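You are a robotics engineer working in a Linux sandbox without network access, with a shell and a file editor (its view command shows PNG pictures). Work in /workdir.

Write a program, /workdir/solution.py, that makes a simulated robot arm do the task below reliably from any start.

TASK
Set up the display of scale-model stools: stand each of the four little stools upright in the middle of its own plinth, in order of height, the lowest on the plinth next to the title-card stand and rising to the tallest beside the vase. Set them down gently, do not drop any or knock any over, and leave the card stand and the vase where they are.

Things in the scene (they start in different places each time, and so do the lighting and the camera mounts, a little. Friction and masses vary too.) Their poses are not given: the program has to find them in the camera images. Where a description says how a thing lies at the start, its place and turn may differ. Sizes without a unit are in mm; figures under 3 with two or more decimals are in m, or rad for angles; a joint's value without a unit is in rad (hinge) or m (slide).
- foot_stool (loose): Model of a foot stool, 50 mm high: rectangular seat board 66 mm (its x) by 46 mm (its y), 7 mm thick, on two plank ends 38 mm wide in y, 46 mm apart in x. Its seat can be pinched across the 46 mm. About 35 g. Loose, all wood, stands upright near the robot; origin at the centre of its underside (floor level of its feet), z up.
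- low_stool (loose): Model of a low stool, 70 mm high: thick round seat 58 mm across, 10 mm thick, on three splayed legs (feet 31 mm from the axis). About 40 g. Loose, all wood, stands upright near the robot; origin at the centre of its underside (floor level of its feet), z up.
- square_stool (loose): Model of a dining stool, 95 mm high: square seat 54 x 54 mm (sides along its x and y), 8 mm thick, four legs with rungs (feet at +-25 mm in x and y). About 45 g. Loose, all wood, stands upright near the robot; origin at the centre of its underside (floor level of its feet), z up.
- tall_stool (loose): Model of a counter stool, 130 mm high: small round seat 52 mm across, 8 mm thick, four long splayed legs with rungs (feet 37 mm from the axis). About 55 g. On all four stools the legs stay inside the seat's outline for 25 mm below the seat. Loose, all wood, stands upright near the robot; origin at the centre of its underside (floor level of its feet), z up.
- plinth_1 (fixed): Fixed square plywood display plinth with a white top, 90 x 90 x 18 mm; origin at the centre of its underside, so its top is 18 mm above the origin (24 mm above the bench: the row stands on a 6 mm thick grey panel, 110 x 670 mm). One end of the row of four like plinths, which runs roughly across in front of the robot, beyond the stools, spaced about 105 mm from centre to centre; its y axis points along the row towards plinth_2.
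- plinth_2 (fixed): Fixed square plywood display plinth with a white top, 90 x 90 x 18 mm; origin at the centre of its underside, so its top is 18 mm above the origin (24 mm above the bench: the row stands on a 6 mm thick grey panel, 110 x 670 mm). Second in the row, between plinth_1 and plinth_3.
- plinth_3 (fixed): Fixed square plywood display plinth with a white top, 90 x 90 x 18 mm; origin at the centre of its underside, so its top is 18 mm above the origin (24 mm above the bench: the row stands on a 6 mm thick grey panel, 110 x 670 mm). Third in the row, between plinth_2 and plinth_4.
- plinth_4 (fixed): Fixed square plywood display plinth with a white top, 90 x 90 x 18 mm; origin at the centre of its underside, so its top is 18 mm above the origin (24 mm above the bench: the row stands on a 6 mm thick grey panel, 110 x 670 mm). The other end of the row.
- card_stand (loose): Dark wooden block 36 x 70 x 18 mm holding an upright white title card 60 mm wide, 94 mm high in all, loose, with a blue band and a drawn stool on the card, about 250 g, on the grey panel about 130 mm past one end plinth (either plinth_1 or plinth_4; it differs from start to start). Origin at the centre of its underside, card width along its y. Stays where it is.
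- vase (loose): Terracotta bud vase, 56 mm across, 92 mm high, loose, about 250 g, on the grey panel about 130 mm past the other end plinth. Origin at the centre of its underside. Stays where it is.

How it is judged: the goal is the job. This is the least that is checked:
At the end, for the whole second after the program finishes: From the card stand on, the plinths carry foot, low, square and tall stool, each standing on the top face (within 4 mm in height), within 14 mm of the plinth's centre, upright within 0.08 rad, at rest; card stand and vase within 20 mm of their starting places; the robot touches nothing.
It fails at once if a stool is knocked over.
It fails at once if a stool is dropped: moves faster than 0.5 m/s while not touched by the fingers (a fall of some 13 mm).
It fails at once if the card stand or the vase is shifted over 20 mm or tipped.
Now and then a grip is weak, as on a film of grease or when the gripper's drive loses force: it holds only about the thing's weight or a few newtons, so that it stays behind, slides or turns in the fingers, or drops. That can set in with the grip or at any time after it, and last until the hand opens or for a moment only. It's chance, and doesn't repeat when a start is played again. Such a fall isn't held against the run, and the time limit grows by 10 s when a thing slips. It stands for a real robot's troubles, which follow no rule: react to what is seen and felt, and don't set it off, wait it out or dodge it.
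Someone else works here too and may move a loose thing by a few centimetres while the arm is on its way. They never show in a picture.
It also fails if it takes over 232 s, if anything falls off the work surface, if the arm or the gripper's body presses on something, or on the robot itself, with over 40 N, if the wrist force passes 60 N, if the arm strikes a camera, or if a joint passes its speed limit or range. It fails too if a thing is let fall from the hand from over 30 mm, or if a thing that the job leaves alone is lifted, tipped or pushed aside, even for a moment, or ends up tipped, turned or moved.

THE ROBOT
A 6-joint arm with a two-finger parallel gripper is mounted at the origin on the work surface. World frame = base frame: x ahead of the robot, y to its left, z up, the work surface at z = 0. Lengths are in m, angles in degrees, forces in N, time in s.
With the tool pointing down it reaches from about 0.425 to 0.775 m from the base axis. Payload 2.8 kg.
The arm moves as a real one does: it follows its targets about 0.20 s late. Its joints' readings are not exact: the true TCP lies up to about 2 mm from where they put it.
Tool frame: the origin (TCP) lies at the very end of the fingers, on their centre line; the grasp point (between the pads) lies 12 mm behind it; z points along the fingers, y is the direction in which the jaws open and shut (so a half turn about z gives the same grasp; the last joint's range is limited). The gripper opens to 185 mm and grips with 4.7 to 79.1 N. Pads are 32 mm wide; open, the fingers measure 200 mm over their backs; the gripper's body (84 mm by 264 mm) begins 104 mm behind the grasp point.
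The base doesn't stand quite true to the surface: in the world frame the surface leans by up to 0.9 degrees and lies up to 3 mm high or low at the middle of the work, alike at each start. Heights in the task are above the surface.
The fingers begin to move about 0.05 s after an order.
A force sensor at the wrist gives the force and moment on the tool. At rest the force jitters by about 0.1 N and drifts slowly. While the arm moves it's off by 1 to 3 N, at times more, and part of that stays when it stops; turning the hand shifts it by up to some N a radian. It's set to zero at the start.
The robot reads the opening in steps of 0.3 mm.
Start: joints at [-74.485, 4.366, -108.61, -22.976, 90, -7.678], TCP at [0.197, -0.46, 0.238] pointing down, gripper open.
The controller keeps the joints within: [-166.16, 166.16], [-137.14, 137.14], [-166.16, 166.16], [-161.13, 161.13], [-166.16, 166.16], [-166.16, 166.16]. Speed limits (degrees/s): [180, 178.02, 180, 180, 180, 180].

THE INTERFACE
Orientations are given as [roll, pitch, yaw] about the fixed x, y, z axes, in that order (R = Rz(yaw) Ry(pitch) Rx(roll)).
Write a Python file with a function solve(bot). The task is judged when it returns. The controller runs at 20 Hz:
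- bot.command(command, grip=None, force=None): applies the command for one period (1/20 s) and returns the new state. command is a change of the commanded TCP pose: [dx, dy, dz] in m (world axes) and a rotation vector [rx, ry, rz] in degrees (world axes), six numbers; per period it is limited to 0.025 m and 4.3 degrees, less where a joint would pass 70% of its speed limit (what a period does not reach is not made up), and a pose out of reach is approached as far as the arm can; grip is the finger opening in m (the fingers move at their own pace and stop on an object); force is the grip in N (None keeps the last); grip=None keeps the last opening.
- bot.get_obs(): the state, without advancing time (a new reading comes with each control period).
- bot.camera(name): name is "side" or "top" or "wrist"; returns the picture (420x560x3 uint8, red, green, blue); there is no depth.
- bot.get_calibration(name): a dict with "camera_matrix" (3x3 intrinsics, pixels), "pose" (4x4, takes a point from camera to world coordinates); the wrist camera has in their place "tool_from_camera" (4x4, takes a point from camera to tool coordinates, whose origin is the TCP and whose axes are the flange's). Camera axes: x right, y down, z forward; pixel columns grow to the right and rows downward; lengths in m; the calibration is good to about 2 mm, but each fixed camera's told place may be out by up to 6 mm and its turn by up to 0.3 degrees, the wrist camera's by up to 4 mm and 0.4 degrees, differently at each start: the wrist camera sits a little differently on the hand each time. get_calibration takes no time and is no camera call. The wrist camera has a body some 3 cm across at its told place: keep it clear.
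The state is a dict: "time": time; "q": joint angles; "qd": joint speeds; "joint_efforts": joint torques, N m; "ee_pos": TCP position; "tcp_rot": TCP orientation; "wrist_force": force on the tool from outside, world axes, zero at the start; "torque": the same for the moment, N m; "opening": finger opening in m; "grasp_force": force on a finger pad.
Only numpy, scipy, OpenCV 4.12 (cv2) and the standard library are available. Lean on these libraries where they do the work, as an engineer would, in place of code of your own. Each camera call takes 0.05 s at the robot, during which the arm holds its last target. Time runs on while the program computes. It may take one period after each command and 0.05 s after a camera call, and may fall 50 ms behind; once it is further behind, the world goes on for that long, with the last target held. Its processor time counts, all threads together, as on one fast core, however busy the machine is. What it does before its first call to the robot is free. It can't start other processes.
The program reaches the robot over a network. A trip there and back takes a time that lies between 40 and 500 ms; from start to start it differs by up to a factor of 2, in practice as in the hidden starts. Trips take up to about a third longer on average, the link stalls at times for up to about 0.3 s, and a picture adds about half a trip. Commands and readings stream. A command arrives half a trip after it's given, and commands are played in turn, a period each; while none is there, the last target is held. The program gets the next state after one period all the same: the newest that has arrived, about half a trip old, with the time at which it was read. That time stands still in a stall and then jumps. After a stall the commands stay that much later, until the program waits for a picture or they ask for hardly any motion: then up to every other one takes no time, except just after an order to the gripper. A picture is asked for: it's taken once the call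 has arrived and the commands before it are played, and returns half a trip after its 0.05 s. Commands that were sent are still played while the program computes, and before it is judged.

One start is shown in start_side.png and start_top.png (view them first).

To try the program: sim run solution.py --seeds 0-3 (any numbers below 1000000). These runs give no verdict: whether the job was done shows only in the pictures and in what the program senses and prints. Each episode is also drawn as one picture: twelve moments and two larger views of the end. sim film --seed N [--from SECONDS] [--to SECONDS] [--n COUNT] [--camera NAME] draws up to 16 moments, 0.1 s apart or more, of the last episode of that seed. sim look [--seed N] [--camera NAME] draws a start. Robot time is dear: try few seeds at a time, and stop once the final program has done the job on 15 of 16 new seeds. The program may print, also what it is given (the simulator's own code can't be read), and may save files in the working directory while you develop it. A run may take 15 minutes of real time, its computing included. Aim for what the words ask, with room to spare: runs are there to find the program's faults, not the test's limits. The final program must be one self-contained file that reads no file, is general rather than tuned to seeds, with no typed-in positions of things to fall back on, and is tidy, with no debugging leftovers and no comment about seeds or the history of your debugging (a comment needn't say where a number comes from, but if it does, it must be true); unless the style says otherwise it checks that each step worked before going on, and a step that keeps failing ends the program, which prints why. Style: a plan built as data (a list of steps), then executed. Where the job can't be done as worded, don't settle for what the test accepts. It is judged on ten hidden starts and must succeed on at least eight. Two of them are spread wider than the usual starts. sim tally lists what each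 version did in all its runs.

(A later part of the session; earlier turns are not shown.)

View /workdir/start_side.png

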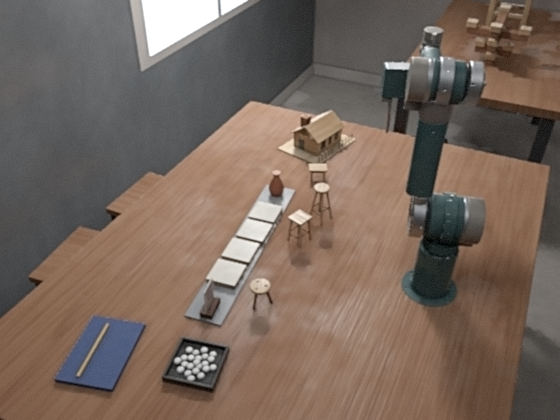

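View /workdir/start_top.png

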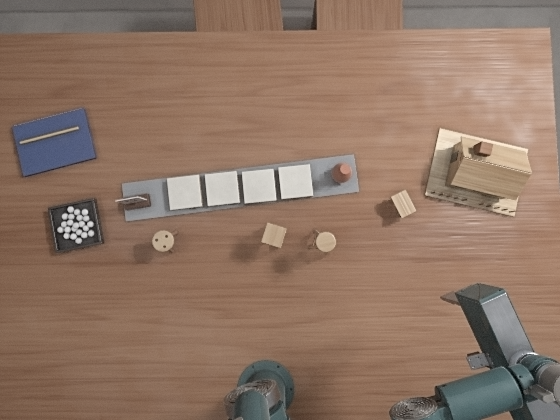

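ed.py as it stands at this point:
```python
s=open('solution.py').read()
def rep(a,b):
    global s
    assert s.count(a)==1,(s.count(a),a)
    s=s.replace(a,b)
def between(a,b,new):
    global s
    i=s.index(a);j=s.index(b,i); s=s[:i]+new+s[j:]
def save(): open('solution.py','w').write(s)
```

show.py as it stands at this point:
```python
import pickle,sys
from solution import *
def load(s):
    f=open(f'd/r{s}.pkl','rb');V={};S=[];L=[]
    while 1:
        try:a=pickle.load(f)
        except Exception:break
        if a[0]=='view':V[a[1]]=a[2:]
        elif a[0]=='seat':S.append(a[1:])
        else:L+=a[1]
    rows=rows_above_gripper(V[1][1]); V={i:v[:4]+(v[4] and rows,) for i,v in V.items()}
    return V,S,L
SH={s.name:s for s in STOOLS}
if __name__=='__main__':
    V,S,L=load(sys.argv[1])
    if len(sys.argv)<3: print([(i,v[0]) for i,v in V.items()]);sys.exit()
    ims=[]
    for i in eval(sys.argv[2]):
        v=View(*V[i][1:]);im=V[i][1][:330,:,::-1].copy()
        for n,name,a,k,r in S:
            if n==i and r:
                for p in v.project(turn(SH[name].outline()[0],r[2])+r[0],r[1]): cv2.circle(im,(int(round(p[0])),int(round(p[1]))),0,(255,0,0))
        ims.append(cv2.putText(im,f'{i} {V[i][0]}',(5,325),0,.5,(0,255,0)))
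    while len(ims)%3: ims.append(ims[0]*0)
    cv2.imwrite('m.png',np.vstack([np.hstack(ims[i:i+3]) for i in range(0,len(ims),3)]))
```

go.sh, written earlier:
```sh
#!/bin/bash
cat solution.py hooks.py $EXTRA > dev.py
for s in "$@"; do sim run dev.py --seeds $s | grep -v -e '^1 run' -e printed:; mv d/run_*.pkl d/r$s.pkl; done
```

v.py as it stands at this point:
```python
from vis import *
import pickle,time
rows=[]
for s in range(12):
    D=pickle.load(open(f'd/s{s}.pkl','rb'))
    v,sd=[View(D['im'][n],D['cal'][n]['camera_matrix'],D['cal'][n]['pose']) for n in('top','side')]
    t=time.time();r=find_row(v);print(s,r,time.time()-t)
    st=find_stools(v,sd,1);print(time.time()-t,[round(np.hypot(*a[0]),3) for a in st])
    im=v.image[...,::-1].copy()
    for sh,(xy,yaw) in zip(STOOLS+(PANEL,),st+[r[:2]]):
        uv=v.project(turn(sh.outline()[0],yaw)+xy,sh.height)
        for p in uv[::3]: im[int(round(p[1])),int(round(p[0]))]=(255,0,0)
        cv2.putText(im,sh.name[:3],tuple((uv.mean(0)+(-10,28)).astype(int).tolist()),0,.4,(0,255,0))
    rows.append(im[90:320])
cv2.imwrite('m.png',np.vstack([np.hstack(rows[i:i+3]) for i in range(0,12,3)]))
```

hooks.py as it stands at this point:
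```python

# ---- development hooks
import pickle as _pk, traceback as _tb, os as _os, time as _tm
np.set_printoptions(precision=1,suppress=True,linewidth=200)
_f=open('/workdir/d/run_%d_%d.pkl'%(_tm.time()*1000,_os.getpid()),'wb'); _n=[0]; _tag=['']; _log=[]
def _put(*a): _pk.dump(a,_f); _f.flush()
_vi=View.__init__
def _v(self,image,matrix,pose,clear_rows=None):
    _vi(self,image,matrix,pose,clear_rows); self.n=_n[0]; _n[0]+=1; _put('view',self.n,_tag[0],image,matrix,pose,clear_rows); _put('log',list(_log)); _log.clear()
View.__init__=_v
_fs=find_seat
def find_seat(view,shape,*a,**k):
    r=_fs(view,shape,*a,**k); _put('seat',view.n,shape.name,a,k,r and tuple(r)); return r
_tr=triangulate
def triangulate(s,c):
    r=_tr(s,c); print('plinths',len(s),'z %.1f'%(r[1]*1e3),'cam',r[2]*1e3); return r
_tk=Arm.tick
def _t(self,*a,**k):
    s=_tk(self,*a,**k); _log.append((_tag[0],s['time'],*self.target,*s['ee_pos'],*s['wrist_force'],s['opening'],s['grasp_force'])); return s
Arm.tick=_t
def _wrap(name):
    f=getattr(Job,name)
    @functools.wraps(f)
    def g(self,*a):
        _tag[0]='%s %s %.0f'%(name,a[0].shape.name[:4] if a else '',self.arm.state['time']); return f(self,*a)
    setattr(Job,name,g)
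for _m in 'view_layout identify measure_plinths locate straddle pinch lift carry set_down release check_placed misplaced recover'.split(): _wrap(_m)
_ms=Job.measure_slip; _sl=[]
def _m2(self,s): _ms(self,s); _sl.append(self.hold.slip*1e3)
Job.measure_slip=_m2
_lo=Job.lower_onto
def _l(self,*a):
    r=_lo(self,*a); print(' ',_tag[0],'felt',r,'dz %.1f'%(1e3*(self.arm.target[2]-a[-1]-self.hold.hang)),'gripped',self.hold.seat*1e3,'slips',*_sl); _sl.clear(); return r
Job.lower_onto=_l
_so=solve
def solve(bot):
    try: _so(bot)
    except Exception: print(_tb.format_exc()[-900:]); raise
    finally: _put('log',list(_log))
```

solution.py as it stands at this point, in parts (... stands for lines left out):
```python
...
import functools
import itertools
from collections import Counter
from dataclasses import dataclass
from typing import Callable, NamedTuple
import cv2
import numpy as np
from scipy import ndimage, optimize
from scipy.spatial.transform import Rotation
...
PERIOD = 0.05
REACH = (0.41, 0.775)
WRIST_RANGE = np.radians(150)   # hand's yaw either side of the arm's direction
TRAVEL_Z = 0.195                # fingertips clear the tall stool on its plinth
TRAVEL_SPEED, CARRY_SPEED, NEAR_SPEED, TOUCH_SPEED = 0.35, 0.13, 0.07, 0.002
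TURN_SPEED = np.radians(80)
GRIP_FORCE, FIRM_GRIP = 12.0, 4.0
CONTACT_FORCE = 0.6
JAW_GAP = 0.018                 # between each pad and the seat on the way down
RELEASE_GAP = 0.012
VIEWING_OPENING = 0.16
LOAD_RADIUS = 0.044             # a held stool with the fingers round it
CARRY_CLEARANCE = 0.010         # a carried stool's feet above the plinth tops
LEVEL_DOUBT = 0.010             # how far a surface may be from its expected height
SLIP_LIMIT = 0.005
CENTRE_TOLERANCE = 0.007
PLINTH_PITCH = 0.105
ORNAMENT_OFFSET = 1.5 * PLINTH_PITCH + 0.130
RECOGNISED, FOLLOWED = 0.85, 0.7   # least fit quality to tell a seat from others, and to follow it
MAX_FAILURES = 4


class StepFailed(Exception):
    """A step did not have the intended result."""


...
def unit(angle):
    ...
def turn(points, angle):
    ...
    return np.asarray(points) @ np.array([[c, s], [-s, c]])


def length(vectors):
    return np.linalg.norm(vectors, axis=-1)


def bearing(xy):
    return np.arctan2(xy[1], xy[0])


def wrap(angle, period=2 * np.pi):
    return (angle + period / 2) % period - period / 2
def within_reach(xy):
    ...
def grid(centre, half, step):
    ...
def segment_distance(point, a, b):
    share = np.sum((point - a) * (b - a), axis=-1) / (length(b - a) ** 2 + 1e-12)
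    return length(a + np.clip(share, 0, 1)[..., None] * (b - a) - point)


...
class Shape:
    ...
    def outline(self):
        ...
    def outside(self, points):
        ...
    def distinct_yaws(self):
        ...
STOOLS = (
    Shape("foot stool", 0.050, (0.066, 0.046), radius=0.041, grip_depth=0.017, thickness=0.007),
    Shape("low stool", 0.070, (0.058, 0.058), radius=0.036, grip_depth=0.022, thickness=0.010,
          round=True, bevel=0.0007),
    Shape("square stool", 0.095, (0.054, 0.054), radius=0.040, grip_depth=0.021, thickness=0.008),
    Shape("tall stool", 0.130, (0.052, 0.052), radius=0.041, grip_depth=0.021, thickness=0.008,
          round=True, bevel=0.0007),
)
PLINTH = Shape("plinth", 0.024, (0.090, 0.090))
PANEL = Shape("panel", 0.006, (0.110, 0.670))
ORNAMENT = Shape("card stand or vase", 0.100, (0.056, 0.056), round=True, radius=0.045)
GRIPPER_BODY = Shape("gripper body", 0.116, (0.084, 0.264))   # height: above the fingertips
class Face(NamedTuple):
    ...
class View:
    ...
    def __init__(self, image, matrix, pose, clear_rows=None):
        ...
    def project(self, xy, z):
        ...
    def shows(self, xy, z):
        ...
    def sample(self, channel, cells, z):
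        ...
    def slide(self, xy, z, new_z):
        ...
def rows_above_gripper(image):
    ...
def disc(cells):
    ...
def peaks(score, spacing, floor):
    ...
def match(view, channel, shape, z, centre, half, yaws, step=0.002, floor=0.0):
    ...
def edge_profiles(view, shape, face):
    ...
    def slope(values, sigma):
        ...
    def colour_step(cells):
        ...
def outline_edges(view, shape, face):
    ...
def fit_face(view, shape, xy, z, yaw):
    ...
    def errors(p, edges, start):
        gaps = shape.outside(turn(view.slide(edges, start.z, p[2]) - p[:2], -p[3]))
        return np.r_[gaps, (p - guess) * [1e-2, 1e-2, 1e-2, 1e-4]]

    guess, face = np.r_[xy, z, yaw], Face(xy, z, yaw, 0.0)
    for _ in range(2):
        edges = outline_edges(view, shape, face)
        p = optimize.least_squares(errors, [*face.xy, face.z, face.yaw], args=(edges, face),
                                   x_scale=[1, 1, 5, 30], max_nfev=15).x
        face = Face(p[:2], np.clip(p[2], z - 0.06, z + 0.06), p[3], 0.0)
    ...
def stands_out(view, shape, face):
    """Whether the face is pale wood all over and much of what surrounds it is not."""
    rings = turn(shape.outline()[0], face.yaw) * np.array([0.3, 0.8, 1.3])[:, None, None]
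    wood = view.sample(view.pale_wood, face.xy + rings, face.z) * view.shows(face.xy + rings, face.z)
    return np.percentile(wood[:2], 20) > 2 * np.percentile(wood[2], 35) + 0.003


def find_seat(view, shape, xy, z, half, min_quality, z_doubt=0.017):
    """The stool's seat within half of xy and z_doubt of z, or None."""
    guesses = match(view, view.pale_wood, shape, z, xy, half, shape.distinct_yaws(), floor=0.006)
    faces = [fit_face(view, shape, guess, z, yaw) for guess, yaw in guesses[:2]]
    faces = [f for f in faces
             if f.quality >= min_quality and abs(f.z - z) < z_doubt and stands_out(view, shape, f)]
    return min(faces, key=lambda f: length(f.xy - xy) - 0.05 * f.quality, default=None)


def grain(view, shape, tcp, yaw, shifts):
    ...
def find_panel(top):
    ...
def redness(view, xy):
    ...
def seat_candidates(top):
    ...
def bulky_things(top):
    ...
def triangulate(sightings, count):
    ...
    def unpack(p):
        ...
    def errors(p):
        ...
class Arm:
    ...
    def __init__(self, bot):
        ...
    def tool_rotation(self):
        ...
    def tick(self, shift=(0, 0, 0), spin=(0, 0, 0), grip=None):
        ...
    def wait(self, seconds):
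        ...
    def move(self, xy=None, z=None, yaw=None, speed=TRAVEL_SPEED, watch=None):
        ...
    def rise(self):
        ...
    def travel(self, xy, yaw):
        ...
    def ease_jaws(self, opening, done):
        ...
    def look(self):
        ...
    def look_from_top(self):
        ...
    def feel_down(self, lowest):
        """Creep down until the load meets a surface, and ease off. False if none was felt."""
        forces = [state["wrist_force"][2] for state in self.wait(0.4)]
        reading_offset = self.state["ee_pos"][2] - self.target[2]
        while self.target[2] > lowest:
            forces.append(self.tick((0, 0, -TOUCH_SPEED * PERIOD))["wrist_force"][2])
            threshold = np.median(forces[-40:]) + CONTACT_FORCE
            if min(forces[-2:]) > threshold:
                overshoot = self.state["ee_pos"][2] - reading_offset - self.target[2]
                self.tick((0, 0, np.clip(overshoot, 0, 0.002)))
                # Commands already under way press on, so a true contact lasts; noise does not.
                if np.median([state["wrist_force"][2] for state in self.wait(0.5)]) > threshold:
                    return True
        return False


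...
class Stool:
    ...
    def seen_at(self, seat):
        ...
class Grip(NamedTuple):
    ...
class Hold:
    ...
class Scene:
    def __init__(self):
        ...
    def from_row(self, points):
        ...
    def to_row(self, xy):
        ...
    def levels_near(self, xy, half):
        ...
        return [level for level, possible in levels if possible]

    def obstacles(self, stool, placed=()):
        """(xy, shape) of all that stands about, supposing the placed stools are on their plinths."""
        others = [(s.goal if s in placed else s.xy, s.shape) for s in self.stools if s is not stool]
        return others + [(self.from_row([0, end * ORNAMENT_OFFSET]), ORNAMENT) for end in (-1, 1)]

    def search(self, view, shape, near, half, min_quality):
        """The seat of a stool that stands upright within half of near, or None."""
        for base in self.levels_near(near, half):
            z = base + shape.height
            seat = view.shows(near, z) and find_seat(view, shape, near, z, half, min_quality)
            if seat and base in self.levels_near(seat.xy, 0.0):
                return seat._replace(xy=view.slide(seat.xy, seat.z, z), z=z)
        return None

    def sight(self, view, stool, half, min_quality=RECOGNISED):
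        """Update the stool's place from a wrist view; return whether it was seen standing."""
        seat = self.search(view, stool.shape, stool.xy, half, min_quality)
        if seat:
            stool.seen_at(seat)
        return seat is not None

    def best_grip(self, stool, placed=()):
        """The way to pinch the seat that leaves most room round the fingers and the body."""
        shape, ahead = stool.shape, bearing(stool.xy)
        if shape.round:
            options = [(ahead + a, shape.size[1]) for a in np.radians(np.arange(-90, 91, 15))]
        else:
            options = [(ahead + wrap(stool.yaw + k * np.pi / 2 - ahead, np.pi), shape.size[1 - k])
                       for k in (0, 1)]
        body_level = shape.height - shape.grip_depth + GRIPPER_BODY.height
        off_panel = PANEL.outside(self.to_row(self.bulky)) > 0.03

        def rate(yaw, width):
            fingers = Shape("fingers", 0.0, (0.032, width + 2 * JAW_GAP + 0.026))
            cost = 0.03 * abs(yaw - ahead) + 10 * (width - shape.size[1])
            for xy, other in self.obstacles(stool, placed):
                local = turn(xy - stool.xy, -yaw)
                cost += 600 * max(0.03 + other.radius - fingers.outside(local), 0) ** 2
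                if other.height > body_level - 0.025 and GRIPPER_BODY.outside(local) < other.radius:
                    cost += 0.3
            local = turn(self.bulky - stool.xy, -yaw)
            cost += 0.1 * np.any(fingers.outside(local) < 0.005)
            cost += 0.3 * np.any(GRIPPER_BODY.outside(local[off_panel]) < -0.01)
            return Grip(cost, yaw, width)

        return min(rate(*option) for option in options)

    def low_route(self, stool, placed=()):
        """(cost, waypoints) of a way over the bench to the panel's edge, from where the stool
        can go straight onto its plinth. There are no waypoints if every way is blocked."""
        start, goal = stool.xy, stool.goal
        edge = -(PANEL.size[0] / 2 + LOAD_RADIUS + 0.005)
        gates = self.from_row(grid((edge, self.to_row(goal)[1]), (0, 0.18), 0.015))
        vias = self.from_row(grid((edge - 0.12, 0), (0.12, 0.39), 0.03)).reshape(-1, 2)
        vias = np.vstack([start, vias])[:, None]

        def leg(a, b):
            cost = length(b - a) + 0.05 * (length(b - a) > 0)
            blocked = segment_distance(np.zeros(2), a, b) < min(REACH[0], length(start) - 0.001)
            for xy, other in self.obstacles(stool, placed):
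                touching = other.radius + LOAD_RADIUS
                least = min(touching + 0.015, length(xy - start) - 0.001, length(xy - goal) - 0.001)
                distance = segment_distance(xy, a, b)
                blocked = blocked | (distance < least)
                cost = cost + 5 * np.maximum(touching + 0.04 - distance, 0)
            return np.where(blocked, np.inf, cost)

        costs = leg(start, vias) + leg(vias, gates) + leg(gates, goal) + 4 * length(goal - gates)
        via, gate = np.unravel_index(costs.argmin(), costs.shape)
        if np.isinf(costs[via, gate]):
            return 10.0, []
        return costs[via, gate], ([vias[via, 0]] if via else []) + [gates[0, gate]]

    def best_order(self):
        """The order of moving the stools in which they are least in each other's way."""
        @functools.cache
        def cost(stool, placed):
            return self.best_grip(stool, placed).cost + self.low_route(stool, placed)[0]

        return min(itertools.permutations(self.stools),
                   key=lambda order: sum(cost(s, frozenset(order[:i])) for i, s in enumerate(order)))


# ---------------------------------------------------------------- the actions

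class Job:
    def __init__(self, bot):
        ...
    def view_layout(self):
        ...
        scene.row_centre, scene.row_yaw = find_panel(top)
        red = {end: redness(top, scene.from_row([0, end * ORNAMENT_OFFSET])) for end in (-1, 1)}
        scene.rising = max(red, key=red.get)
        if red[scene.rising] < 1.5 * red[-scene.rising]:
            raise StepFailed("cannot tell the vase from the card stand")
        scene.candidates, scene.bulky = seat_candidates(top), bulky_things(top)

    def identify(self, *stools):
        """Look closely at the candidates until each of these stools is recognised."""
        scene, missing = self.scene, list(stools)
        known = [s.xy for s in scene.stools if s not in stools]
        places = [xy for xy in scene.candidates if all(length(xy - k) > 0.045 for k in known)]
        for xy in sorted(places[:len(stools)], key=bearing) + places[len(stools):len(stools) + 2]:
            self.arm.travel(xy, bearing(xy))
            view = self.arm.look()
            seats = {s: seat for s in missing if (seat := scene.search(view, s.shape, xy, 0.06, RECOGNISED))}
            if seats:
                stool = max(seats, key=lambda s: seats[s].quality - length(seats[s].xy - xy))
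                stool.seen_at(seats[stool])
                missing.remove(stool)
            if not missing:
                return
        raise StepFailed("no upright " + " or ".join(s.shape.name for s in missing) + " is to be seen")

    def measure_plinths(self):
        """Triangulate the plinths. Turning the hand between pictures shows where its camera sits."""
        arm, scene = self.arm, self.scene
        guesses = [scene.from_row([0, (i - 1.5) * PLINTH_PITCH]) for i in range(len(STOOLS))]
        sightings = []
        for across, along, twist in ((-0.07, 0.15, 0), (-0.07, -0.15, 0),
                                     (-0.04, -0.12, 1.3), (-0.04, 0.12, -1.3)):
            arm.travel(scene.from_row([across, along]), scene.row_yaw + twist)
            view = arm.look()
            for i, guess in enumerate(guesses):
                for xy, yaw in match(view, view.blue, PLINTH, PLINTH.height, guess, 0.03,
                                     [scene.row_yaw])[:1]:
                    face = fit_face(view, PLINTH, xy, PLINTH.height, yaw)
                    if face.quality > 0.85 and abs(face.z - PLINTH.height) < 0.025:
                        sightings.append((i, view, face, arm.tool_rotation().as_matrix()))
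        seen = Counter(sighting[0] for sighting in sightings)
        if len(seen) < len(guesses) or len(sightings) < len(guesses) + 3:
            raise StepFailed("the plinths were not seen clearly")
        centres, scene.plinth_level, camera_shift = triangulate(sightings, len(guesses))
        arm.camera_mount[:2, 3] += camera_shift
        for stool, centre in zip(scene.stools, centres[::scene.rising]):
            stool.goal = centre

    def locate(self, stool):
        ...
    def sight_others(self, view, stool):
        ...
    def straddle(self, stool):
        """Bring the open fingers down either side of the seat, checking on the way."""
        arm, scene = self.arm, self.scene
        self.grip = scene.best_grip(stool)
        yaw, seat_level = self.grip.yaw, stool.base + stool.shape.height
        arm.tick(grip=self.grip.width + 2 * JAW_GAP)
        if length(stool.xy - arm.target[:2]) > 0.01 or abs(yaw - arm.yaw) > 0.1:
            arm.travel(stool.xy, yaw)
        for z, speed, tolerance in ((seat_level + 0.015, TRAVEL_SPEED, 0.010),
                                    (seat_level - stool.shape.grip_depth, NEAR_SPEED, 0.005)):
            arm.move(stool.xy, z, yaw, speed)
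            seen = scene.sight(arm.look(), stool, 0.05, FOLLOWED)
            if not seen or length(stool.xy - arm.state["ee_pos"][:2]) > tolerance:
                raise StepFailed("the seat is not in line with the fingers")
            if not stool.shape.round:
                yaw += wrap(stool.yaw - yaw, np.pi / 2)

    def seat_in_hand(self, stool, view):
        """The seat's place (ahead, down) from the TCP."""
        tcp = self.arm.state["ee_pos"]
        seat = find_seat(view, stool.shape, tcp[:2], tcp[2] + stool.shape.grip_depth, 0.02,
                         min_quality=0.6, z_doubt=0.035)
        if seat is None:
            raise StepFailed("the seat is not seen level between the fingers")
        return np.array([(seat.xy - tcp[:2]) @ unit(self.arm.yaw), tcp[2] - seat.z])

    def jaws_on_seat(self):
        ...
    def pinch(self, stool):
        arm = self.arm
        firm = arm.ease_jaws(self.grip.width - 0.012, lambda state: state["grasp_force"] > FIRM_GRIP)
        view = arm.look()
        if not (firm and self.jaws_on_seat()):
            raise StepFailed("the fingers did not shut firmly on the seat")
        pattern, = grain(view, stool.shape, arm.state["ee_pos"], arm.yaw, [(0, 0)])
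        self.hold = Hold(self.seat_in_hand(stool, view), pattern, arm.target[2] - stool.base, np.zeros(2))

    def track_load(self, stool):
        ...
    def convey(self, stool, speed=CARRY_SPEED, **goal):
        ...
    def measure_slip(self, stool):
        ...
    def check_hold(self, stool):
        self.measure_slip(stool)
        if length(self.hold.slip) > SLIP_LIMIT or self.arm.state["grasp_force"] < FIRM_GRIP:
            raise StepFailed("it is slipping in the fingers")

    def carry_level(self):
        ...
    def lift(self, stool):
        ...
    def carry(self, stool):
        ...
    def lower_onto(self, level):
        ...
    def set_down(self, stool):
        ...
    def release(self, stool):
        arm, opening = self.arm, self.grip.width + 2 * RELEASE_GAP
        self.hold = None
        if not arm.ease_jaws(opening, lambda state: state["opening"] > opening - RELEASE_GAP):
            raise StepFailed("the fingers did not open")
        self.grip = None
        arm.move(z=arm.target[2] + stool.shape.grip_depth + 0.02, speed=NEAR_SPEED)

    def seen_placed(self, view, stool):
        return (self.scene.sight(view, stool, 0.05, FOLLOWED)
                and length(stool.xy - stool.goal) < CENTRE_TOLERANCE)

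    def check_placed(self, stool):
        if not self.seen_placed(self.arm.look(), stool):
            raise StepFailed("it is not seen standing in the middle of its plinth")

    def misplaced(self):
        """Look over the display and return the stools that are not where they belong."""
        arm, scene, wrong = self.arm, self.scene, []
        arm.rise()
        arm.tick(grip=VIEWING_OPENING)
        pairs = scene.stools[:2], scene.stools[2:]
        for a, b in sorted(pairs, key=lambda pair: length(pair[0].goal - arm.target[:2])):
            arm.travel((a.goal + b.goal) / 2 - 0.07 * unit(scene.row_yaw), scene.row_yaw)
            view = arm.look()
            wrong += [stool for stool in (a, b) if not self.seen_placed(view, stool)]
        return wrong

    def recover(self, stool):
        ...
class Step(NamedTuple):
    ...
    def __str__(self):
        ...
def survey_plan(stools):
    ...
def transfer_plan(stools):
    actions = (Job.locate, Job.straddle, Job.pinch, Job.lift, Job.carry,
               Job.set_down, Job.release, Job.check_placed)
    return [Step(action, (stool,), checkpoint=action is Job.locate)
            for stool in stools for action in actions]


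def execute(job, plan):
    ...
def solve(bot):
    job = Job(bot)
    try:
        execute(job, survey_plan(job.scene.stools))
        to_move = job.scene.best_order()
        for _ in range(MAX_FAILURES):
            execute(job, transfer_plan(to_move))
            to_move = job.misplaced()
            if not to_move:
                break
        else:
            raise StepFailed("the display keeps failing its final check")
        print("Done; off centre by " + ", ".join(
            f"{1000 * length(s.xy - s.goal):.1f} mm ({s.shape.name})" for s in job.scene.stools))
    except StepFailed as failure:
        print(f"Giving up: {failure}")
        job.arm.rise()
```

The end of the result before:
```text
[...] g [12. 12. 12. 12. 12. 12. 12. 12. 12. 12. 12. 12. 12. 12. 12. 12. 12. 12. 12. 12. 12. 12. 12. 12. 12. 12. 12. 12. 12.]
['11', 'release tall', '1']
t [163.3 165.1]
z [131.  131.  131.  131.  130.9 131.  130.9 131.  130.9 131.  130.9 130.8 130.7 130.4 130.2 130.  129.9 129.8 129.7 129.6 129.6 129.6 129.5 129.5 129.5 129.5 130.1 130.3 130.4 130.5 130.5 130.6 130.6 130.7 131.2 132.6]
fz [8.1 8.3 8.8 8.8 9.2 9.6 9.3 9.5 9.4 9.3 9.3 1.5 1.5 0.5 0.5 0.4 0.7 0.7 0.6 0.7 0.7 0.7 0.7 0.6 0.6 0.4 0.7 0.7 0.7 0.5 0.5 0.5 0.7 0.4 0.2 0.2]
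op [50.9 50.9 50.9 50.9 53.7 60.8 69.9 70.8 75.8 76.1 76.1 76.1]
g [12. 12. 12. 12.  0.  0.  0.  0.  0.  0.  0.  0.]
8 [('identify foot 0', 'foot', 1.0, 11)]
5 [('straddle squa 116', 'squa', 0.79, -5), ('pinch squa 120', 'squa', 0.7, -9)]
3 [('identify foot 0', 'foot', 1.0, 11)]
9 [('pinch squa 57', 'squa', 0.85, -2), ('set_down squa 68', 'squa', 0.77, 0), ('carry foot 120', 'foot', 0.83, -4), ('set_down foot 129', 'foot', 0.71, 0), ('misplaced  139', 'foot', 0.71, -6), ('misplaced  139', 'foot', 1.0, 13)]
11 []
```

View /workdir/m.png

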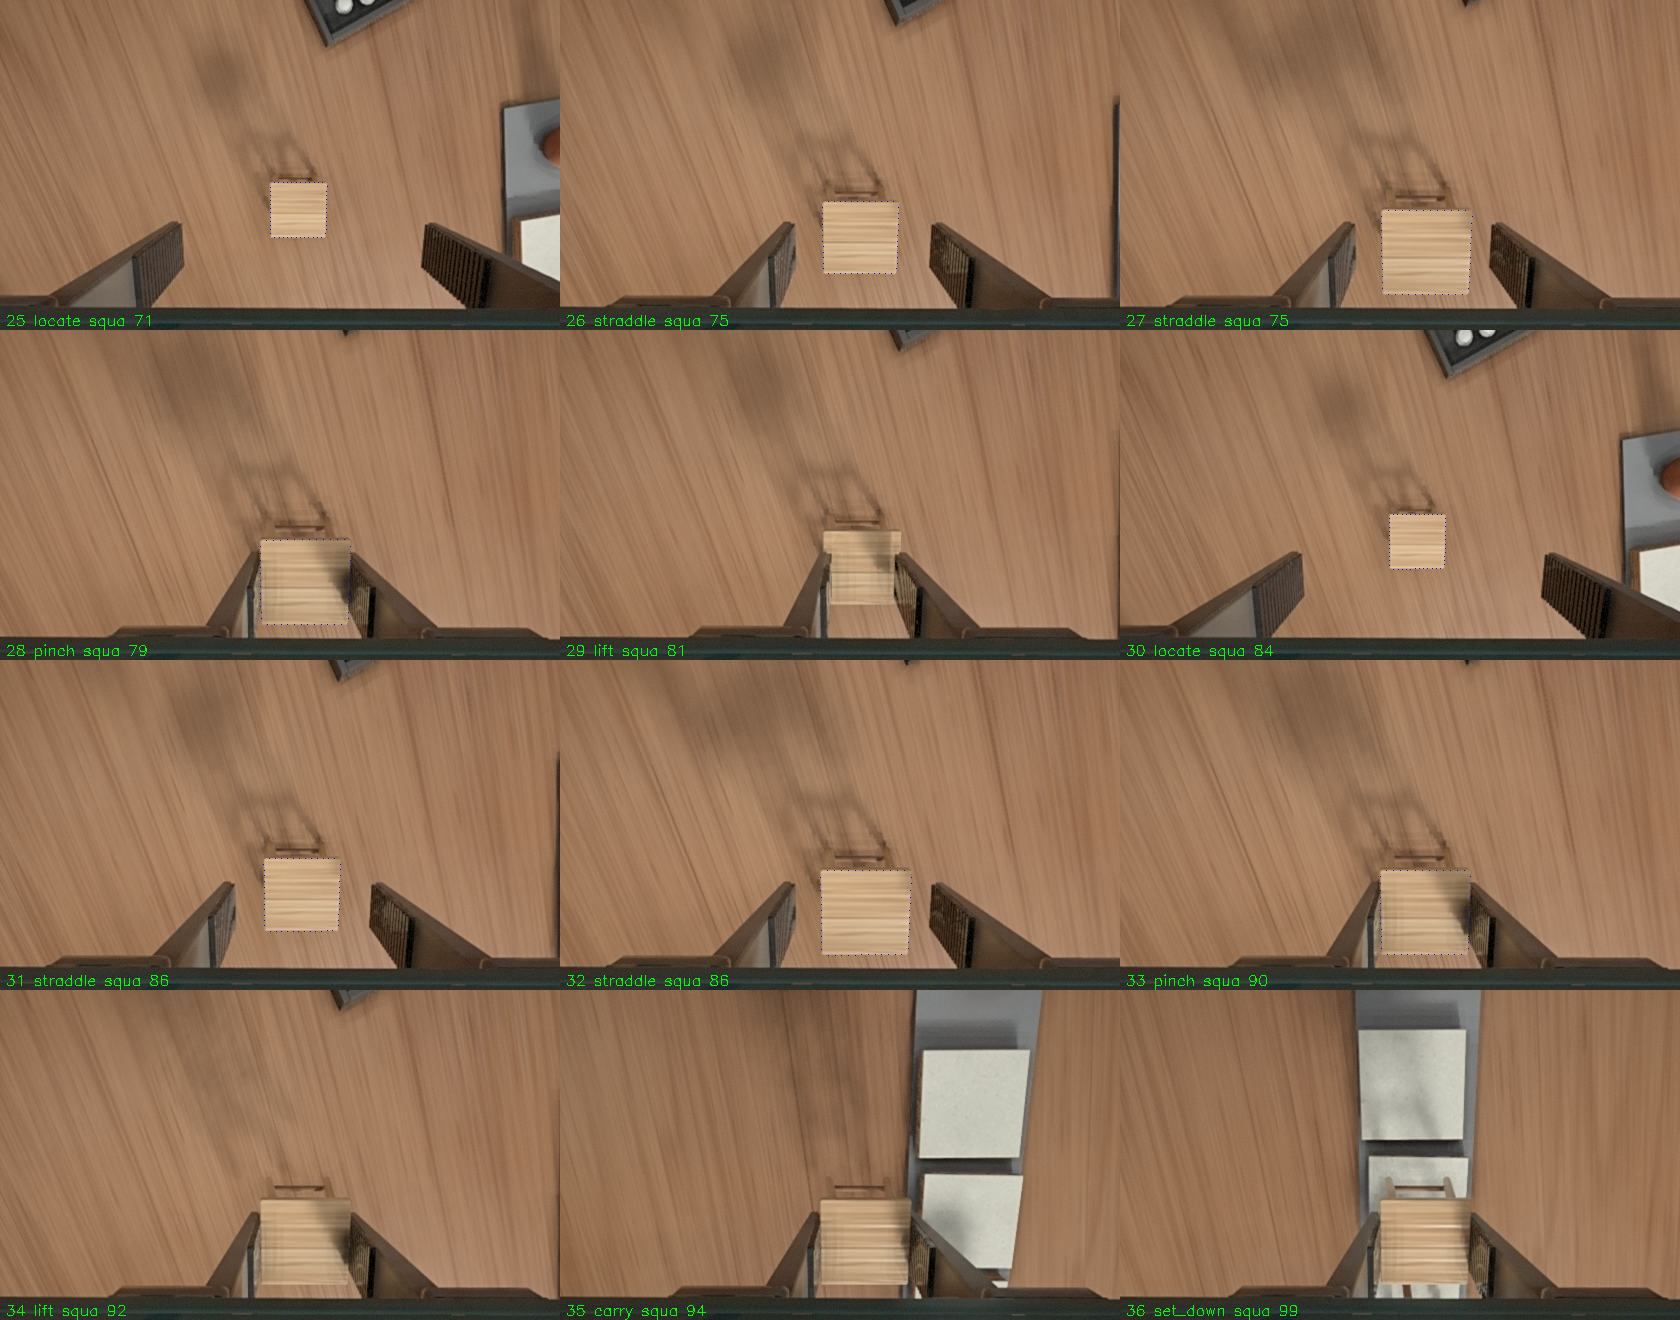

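```bash
cd /workdir; python3 - <<'E'
from ed import *
rep("np.clip(overshoot, 0, 0.002)","np.clip(overshoot + 0.0004, 0, 0.002)")
rep("SLIP_LIMIT = 0.005","SLIP_LIMIT = 0.0035")
rep("if length(self.hold.slip) > SLIP_LIMIT or self","ahead, down = self.hold.slip\n        if max(abs(ahead), down) > SLIP_LIMIT or self")
rep("""        firm = arm.ease_jaws(""","""        arm.ease_jaws(""")
rep("if not (firm and self.jaws_on_seat()):",'if arm.state["grasp_force"] < FIRM_GRIP or not self.jaws_on_seat():')
rep("half, min_quality, z_doubt=0.017)","half, min_quality, z_doubt)")
rep("in guesses[:2]]","in guesses[:3]]")
between("    def search(","    def sight(",'''    def search(self, view, shape, near, half, min_quality):
        """The seat of a stool that stands upright within half of near, or None."""
        z_doubt = 0.017 if shape.round else 0.025   # the round seats differ only in apparent size
        for base in self.levels_near(near, half):
            z = base + shape.height
            if not view.shows(near, z):
                continue
            seat = find_seat(view, shape, near, z, half, min_quality, z_doubt)
            if seat and base in self.levels_near(seat.xy, 0.0):
                quality = seat.quality - 5 * abs(seat.z - z)
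                return Face(view.slide(seat.xy, seat.z, z), z, seat.yaw, quality)
        return None

''')
between("    def best_grip","    def low_route",'''    def rate_grip(self, stool, yaw, width, placed=()):
        """The grip, with a cost that grows as its fingers or body come near other things."""
        shape = stool.shape
        fingers = Shape("fingers", 0.0, (0.032, width + 2 * JAW_GAP + 0.026))
        body_level = shape.height - shape.grip_depth + GRIPPER_BODY.height
        cost = 0.03 * abs(yaw - bearing(stool.xy)) + 10 * (width - shape.size[1])
        for xy, other in self.obstacles(stool, placed):
            local = turn(xy - stool.xy, -yaw)
            cost += 600 * max(0.03 + other.radius - fingers.outside(local), 0) ** 2
            if other.height > body_level - 0.025 and GRIPPER_BODY.outside(local) < other.radius:
                cost += 0.3
        local = turn(self.bulky - stool.xy, -yaw)
        off_panel = PANEL.outside(self.to_row(self.bulky)) > 0.03
        cost += 0.1 * np.any(fingers.outside(local) < 0.005)
        cost += 0.3 * np.any(GRIPPER_BODY.outside(local[off_panel]) < -0.01)
        return Grip(cost, yaw, width)

    def best_grip(self, stool, placed=()):
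        """The way to pinch the seat that leaves most room round the hand."""
        shape, ahead = stool.shape, bearing(stool.xy)
        if shape.round:
            options = [(twist, shape.size[1]) for twist in np.radians(np.arange(-90, 91, 15))]
        else:
            options = [(wrap(stool.yaw + k * np.pi / 2 - ahead, np.pi), shape.size[1 - k])
                       for k in (0, 1)]
        return min(self.rate_grip(stool, ahead + twist, width, placed) for twist, width in options)

''')
between("    def identify","    def measure_plinths",'''    def identify(self, *stools):
        """Recognise these stools from close by: at the candidates, else by sweeping the bench."""
        scene, missing = self.scene, list(stools)

        def unclaimed(xy):
            return all(length(xy - s.xy) > 0.05 for s in scene.stools if s not in missing)

        likely = sorted(list(filter(unclaimed, scene.candidates))[:len(stools)], key=bearing)
        sweep = unit(np.radians(np.arange(60, -61, -15)))
        stops = [(xy, xy, 0.06) for xy in likely]
        stops += [((REACH[0] + 0.04) * way, (REACH[0] + 0.12) * way, 0.14) for way in sweep]
        for hand, centre, half in stops:
            self.arm.travel(hand, bearing(hand))
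            view = self.arm.look()
            seats = [(scene.search(view, s.shape, centre, half, RECOGNISED), s) for s in missing]
            for seat, stool in sorted((pair for pair in seats if pair[0]),
                                      key=lambda pair: -pair[0].quality):
                if unclaimed(seat.xy):
                    stool.seen_at(seat)
                    missing.remove(stool)
            if not missing:
                return
        raise StepFailed(f"no upright {' or '.join(s.shape.name for s in missing)} is to be seen")

''')
between("        for z, speed, tolerance in","    def seat_in_hand",'''        for z, speed, tolerance in ((seat_level + 0.015, TRAVEL_SPEED, 0.010),
                                    (seat_level - stool.shape.grip_depth, NEAR_SPEED, 0.005)):
            arm.move(stool.xy, z, yaw, speed)
            view = arm.look()
            seen = scene.sight(view, stool, 0.05, FOLLOWED)
            if not seen or length(stool.xy - arm.state["ee_pos"][:2]) > tolerance:
                raise StepFailed("the seat is not in line with the fingers")
            self.sight_others(view, stool)
            cost = scene.rate_grip(stool, yaw, self.grip.width).cost
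            if z > seat_level and cost > self.grip.cost + 0.3:
                raise StepFailed("a neighbour has come into the fingers' way")
            if not stool.shape.round:
                yaw += wrap(stool.yaw - yaw, np.pi / 2)

''')
rep("RECOGNISED, FOLLOWED = 0.85, 0.7   # least fit quality to tell a seat from others, and to follow it\n","RECOGNISED = 0.85               # fit quality that tells a seat from other things\nFOLLOWED = 0.65                 # fit quality that confirms a seat where it is expected\n")
rep("min_quality=0.6, z_doubt=0.035","min_quality=0.55, z_doubt=0.035")
rep('''    def misplaced(self):
        """Look over the display and return the stools that are not where they belong."""
        arm, scene, wrong = self.arm, self.scene, []
''','''    def inspect(self):
        """Look over the display and note the stools that are not where they belong."""
        arm, scene, self.misplaced = self.arm, self.scene, []
''')
rep("""            wrong += [stool for stool in (a, b) if not self.seen_placed(view, stool)]
        return wrong
""","""            self.misplaced += [stool for stool in (a, b) if not self.seen_placed(view, stool)]
""")
rep("in the fingers\n\n    def view_layout","in the fingers\n        self.misplaced = []\n\n    def view_layout")
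rep("""    return [Step(action, (stool,), checkpoint=action is Job.locate)
            for stool in stools for action in actions]
""","""    steps = [Step(action, (stool,), checkpoint=action is Job.locate)
             for stool in stools for action in actions]
    return steps + [Step(Job.inspect, checkpoint=True)]
""")
rep("job.misplaced()","job.misplaced")
save()
E
sed -i 's/check_placed misplaced/check_placed inspect/' hooks.py
awk 'length>100{print FILENAME":"FNR": "$0}' solution.py
cat > t2.py <<'E'
from show import *
import time
for s in range(12):
    D=pickle.load(open(f'd/s{s}.pkl','rb'));v=View(D['im']['top'],D['cal']['top']['camera_matrix'],D['cal']['top']['pose'])
    c,y=find_panel(v);print(s,[round(float(redness(v,c+turn([0,e*ORNAMENT_OFFSET],y))),3) for e in(-1,1)],len(seat_candidates(v)),len(bulky_things(v)),end=' | ')
# false positives: search everywhere in the early wrist views
for sd in (3,9,11,5,8):
    V,S,L=load(sd);sc=Scene();sc.row_centre,sc.row_yaw=find_panel(View(*V[0][1:]));print('\nseed',sd);F={s.name:set() for s in STOOLS}
    for i in range(1,9):
        v=View(*V[i][1:])
        for c in grid(v.eye[:2],(.12,.24),.12).reshape(-1,2):
            for sh in STOOLS:
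                f=sc.search(v,sh,c,.08,RECOGNISED)
                if f:F[sh.name].add(tuple((f.xy*100).round().astype(int).tolist()))
    print(F)
E
python3 t2.py
```

```text
solution.py:229:         return np.hypot(*(slope(v, 1) / (v[:, :8].mean(axis=1, keepdims=True) + 10) for v in values))
solution.py:236:         side = np.sum((view.slide(points, face.z - shape.thickness, face.z) - points) * normals, axis=1)
solution.py:253:     effects = np.c_[normals, np.sum(spokes * normals, 1), np.sum(turn(spokes, np.pi / 2) * normals, 1)]
solution.py:282:     wood = view.sample(view.pale_wood, face.xy + rings, face.z) * view.shows(face.xy + rings, face.z)
solution.py:301:     patterns = np.vstack([view.sample(detail, cells + ahead * unit(yaw), tcp[2] + shape.grip_depth - down)
solution.py:501:         levels = ((self.plinth_level - PLINTH.height, gap >= -half), (self.plinth_level, gap < half))
solution.py:505:         """(xy, shape) of all that stands about, supposing the placed stools are on their plinths."""
solution.py:589:                    key=lambda order: sum(cost(s, frozenset(order[:i])) for i, s in enumerate(order)))
solution.py:639:         """Triangulate the plinths. Turning the hand between pictures shows where its camera sits."""
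solution.py:720:         self.hold = Hold(self.seat_in_hand(stool, view), pattern, arm.target[2] - stool.base, np.zeros(2))
solution.py:732:         """Follow the seat by its grain, or by its outline if the light on it has changed too much."""
solution.py:773:         self.convey(stool, xy=stool.goal - (self.hold.seat + self.hold.slip)[0] * unit(yaw), yaw=yaw)
solution.py:823:             arm.move(z=min(arm.target[2], level + hold.hang + hold.slip[1] + LEVEL_DOUBT), speed=NEAR_SPEED)
0 [0.006, 0.062] 7 2134 | 1 [0.001, 0.066] 5 2243 | 2 [0.1, 0.006] 5 2245 | 3 [0.007, 0.076] 5 2252 | 4 [0.098, 0.006] 5 2093 | 5 [0.007, 0.081] 5 2109 | 6 [0.079, 0.003] 4 2010 | 7 [0.01, 0.081] 5 2161 | 8 [0.011, 0.071] 6 2063 | 9 [0.086, 0.014] 5 2322 | 10 [0.087, 0.005] 5 2098 | 11 [0.002, 0.075] 6 2169 | 
seed 3
{'foot stool': {(44, -15), (44, -14), (48, 34)}, 'low stool': {(55, -1), (55, 0)}, 'square stool': {(50, 33)}, 'tall stool': {(50, -40)}}

seed 9
{'foot stool': {(50, -37), (52, -35)}, 'low stool': {(50, -18)}, 'square stool': {(50, 30)}, 'tall stool': {(45, 11)}}

seed 11
{'foot stool': {(44, 1), (44, 0), (45, 0), (42, -15), (41, -17)}, 'low stool': {(36, -38)}, 'square stool': {(43, -17), (43, -16)}, 'tall stool': {(46, 28)}}

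seed 5
{'foot stool': {(55, 27), (55, 28)}, 'low stool': {(44, -16)}, 'square stool': {(52, -33), (54, 3), (55, 5)}, 'tall stool': {(48, 20)}}

seed 8
{'foot stool': {(47, 2), (48, 2), (48, 3)}, 'low stool': {(43, -7), (44, -7)}, 'square stool': {(33, 30)}, 'tall stool': {(35, -30)}}
```

```bash
cd /workdir; cat > t3.py <<'E'
from show import *
ims=[]
for sd,sh,c in((5,STOOLS[2],(.545,.04)),(11,STOOLS[0],(.42,-.16)),(3,STOOLS[0],(.48,.34))):
    V,S,L=load(sd)
    for i in range(1,9):
        v=View(*V[i][1:]);f=find_seat(v,sh,np.array(c),sh.height,.03,.85,.025)
        if f:
            print(sd,i,f);im=V[i][1][...,::-1].copy()
            for p in v.project(turn(sh.outline()[0],f.yaw)+f.xy,f.z): cv2.circle(im,(int(p[0]),int(p[1])),1,(255,0,0))
            ims.append(im)
while len(ims)%3: ims.append(ims[0]*0)
cv2.imwrite('m.png',np.vstack([np.hstack(ims[i:i+3]) for i in range(0,len(ims),3)]))
E
python3 t3.py
```

View /workdir/m.png

```text
5 5 Face(xy=array([0.55048068, 0.04653812]), z=np.float64(0.08649748644023554), yaw=np.float64(1.1646456279789856), quality=np.float64(0.875))
11 8 Face(xy=array([ 0.40023784, -0.17963632]), z=np.float64(0.031284174642534135), yaw=np.float64(-0.06422165282322895), quality=1.0)
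3 5 Face(xy=array([0.47371712, 0.34160522]), z=np.float64(0.04023447911272843), yaw=np.float64(0.11289559304012403), quality=np.float64(0.875))
```

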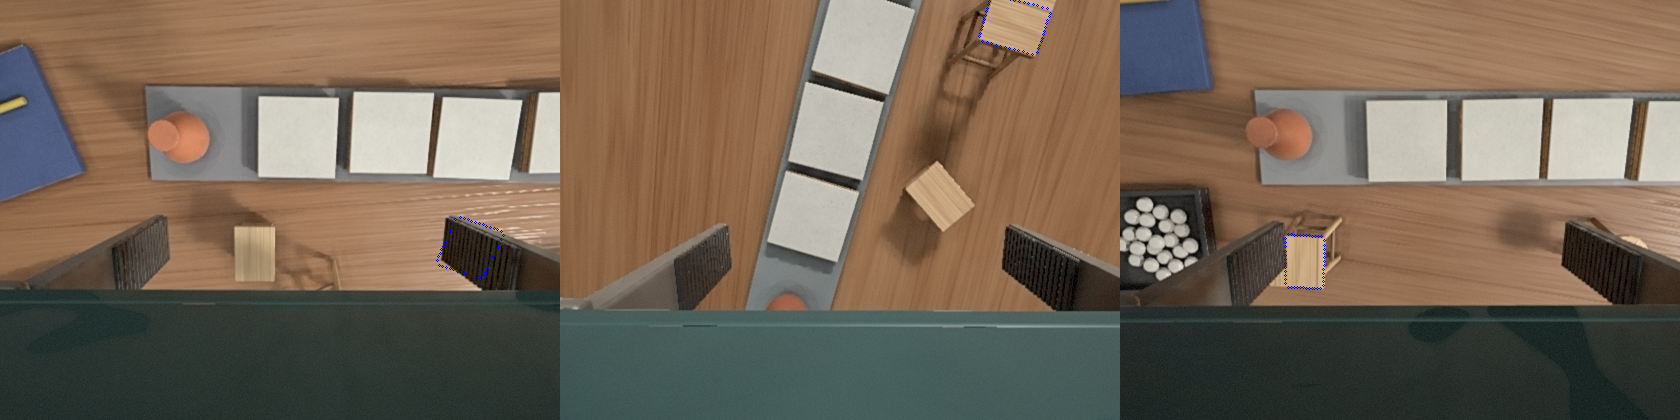

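```bash
cd /workdir; python3 - <<'E'
from ed import *
between("        face = Face(p[:2], np.clip","def find_seat",'''        quality = len(edges) / len(shape.outline()[0])
        face = Face(p[:2], np.clip(p[2], z - 0.06, z + 0.06), p[3], quality)
    return face


def stands_out(view, shape, face):
    """Whether the face is pale wood all over and much of what surrounds it is not."""
    rings = face.xy + turn(shape.outline()[0], face.yaw) * np.array([0.3, 0.8, 1.3])[:, None, None]
    wood = view.sample(view.pale_wood, rings, face.z) * view.shows(rings, face.z)
    brightness = np.percentile(view.sample(view.red, rings[:2], face.z), 80)
    return (np.percentile(wood[:2], 20) > 2 * np.percentile(wood[2], 35) + 0.003
            and brightness > 0.5 * np.median(view.red[::8, ::8]))


''')
rep("FOLLOWED = 0.65                 # fit quality that confirms a seat where it is expected","FOLLOWED = 0.55                 # fit quality that confirms an expected, maybe part-hidden seat")
rep("min_quality=0.55, z_doubt","min_quality=0.45, z_doubt")
rep("""        if seat:
            stool.seen_at(seat)
        return seat is not None
""","""        if not seat or any(length(seat.xy - xy) < 0.055 for xy, _ in self.obstacles(stool)):
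            return False
        stool.seen_at(seat)
        return True
""")
rep("return np.hypot(*(slope(v, 1) / (v[:, :8].mean(axis=1, keepdims=True) + 10) for v in values))","return np.hypot(*(slope(v, 1) / (v[:, :8].mean(axis=1)[:, None] + 10) for v in values))")
rep("""        side = np.sum((view.slide(points, face.z - shape.thickness, face.z) - points) * normals, axis=1)
""","""        side = dot(view.slide(points, face.z - shape.thickness, face.z) - points, normals)
""")
rep("np.sum(spokes * normals, 1), np.sum(turn(spokes, np.pi / 2) * normals, 1)","dot(spokes, normals), dot(turn(spokes, np.pi / 2), normals)")
rep("np.sum((point - a) * (b - a), axis=-1)","dot(point - a, b - a)")
rep("def bearing(","def dot(a, b):\n    return np.sum(a * b, axis=-1)\n\n\ndef bearing(")
rep("""    patterns = np.vstack([view.sample(detail, cells + ahead * unit(yaw), tcp[2] + shape.grip_depth - down)
""","""    z = tcp[2] + shape.grip_depth
    patterns = np.vstack([view.sample(detail, cells + ahead * unit(yaw), z - down)
""")
rep("""        levels = ((self.plinth_level - PLINTH.height, gap >= -half), (self.plinth_level, gap < half))
""","""        levels = ((self.plinth_level - PLINTH.height, gap >= -half),
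                  (self.plinth_level, gap < half))
""")
rep("(xy, shape) of all that stands about, supposing the placed stools are on their plinths.","(xy, shape) of the other things, supposing the placed stools are on their plinths.")
rep("""        return min(itertools.permutations(self.stools),
                   key=lambda order: sum(cost(s, frozenset(order[:i])) for i, s in enumerate(order)))
""","""        def total(order):
            return sum(cost(stool, frozenset(order[:i])) for i, stool in enumerate(order))

        return min(itertools.permutations(self.stools), key=total)
""")
rep("Triangulate the plinths. Turning the hand between pictures shows where its camera sits.","Triangulate the plinths. Turning the hand as well shows where its camera sits.")
rep("""        self.hold = Hold(self.seat_in_hand(stool, view), pattern, arm.target[2] - stool.base, np.zeros(2))
""","""        self.hold = Hold(seat=self.seat_in_hand(stool, view), grain=pattern,
                         hang=arm.target[2] - stool.base, slip=np.zeros(2))
""")
rep("if the light on it has changed too much.","if the light on it has changed.")
rep("""        self.convey(stool, xy=stool.goal - (self.hold.seat + self.hold.slip)[0] * unit(yaw), yaw=yaw)
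""","""        ahead, _ = self.hold.seat + self.hold.slip
        self.convey(stool, xy=stool.goal - ahead * unit(yaw), yaw=yaw)
""")
rep("""            arm.move(z=min(arm.target[2], level + hold.hang + hold.slip[1] + LEVEL_DOUBT), speed=NEAR_SPEED)
""","""            just_above = level + hold.hang + hold.slip[1] + LEVEL_DOUBT
            arm.move(z=min(arm.target[2], just_above), speed=NEAR_SPEED)
""")
save()
E
cat > x1.py <<'E'
_sc=seat_candidates
def seat_candidates(t): return _sc(t)[:2]
_lr=Scene.low_route
Scene.low_route=lambda self,s,p=():(10.,[]) if s.shape.name[0] in 'ft' else _lr(self,s,p)
E
EXTRA=x1.py ./go.sh 4; ./go.sh 100 101 102 103
```

```text
seed 4: ran (155.27 s, 1.73 s of it while the program computed)
  peaks (forces smoothed over 0.04 s; joint_speed as a share of its limit): {'wrist_N': 7.12, 'joint_speed': 0.5}
    plinths 10 z 20.3 cam [0.1 0.3]
      set_down low  45 felt True dz -2.4 gripped [ -0.7 -22.7] slips [0. 0.] [0. 0.] [0. 0.]
      set_down tall 74 felt True dz -1.6 gripped [ -0.2 -19.6] slips [0. 0.] [0. 0.] [0. 0.]
      set_down foot 105 felt True dz 0.2 gripped [  0.7 -21. ] slips [0. 0.] [-1.2  3.7] [-1.1  3.5]
      set_down squa 136 felt True dz -4.2 gripped [  0.1 -20.5] slips [0. 0.] [0. 0.] [0. 0.]
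    Done; off centre by 1.3 mm (foot stool), 2.3 mm (low stool), 2.0 mm (square stool), 2.1 mm (tall stool)
seed 4 drawn, picture: /workdir/pics/film_25_4.png
seed 100: ran (138.41 s, 1.17 s of it while the program computed)
  peaks (forces smoothed over 0.04 s; joint_speed as a share of its limit): {'wrist_N': 6.5, 'joint_speed': 0.54}
    plinths 10 z 25.2 cam [ 2.6 -1. ]
      set_down tall 35 felt True dz -2.3 gripped [ -2.  -17.7] slips [0. 0.] [0. 0.] [0. 0.]
      set_down low  63 felt True dz -0.9 gripped [ -1.9 -19. ] slips [0. 0.] [0. 0.] [0. 0.]
      set_down foot 90 felt True dz -2.0 gripped [  0.2 -20.6] slips [0. 0.] [ 0.  -0.2] [ 1.3 -2.8]
      set_down squa 121 felt True dz -1.4 gripped [ -0.6 -20.9] slips [0. 0.] [-0.1  0.2] [-0.2  0.2]
    Done; off centre by 1.0 mm (foot stool), 2.5 mm (low stool), 1.3 mm (square stool), 1.2 mm (tall stool)
seed 100 drawn, picture: /workdir/pics/film_26_100.png
seed 101: ran (150.67 s, 1.68 s of it while the program computed)
  peaks (forces smoothed over 0.04 s; joint_speed as a share of its limit): {'wrist_N': 7.52, 'joint_speed': 0.5}
    plinths 10 z 25.6 cam [ 2.5 -1.1]
      set_down low  38 felt True dz -1.7 gripped [ -0.5 -21.5] slips [0. 0.] [0. 0.] [0. 0.]
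      set_down squa 67 felt True dz -0.6 gripped [  0.1 -23.4] slips [0. 0.] [0. 0.] [0. 0.]
      set_down foot 100 felt True dz -5.3 gripped [  0.6 -20.9] slips [0. 0.] [0. 0.] [ 0.7 -0.3]
      set_down tall 133 felt True dz 0.2 gripped [ -1.5 -17.6] slips [0. 0.] [0. 0.] [0. 0.]
    Done; off centre by 2.1 mm (foot stool), 0.7 mm (low stool), 1.2 mm (square stool), 0.6 mm (tall stool)
seed 101 drawn, picture: /workdir/pics/film_27_101.png
seed 102: ran (149.59 s, 1.27 s of it while the program computed)
  peaks (forces smoothed over 0.04 s; joint_speed as a share of its limit): {'wrist_N': 8.71, 'joint_speed': 0.51}; upsets: ['foot_stool was moved 26 mm at 2.7 s']
    plinths 11 z 22.4 cam [-1.2 -1. ]
      set_down low  39 felt True dz -1.8 gripped [ -1.  -19.2] slips [0. 0.] [0. 0.] [0. 0.]
      set_down foot 68 felt True dz -1.6 gripped [ -0.6 -18.3] slips [0. 0.] [0. 0.] [-2.  0.]
      set_down squa 96 felt True dz -1.1 gripped [ -0.7 -19.3] slips [0. 0.] [0. 0.] [ 0. -1.]
      set_down tall 130 felt True dz -3.3 gripped [ -0.5 -17.4] slips [0. 0.] [0. 0.] [0. 0.]
    Done; off centre by 2.1 mm (foot stool), 2.4 mm (low stool), 1.6 mm (square stool), 2.7 mm (tall stool)
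seed 102 drawn, picture: /workdir/pics/film_28_102.png
seed 103: ran (132.18 s, 1.17 s of it while the program computed)
  peaks (forces smoothed over 0.04 s; joint_speed as a share of its limit): {'wrist_N': 7.88, 'joint_speed': 0.51}; upsets: ['foot_stool was moved 18 mm at 2.2 s']
    plinths 12 z 25.3 cam [ 2.5 -2.3]
      set_down low  34 felt True dz -1.2 gripped [ -1.1 -18.9] slips [0. 0.] [0. 0.] [0. 0.]
      set_down foot 62 felt True dz 1.0 gripped [ -0.4 -16.9] slips [0. 0.] [0. 0.] [0. 0.]
      set_down squa 87 felt True dz -1.8 gripped [  0.  -20.6] slips [0. 0.] [-0.1  0.3] [ 0.5 -0.2]
      set_down tall 114 felt True dz -4.1 gripped [  0.4 -21.2] slips [0. 0.] [0. 0.] [0. 0.]
    Done; off centre by 1.2 mm (foot stool), 2.1 mm (low stool), 2.1 mm (square stool), 0.2 mm (tall stool)
seed 103 drawn, picture: /workdir/pics/film_29_103.png
```

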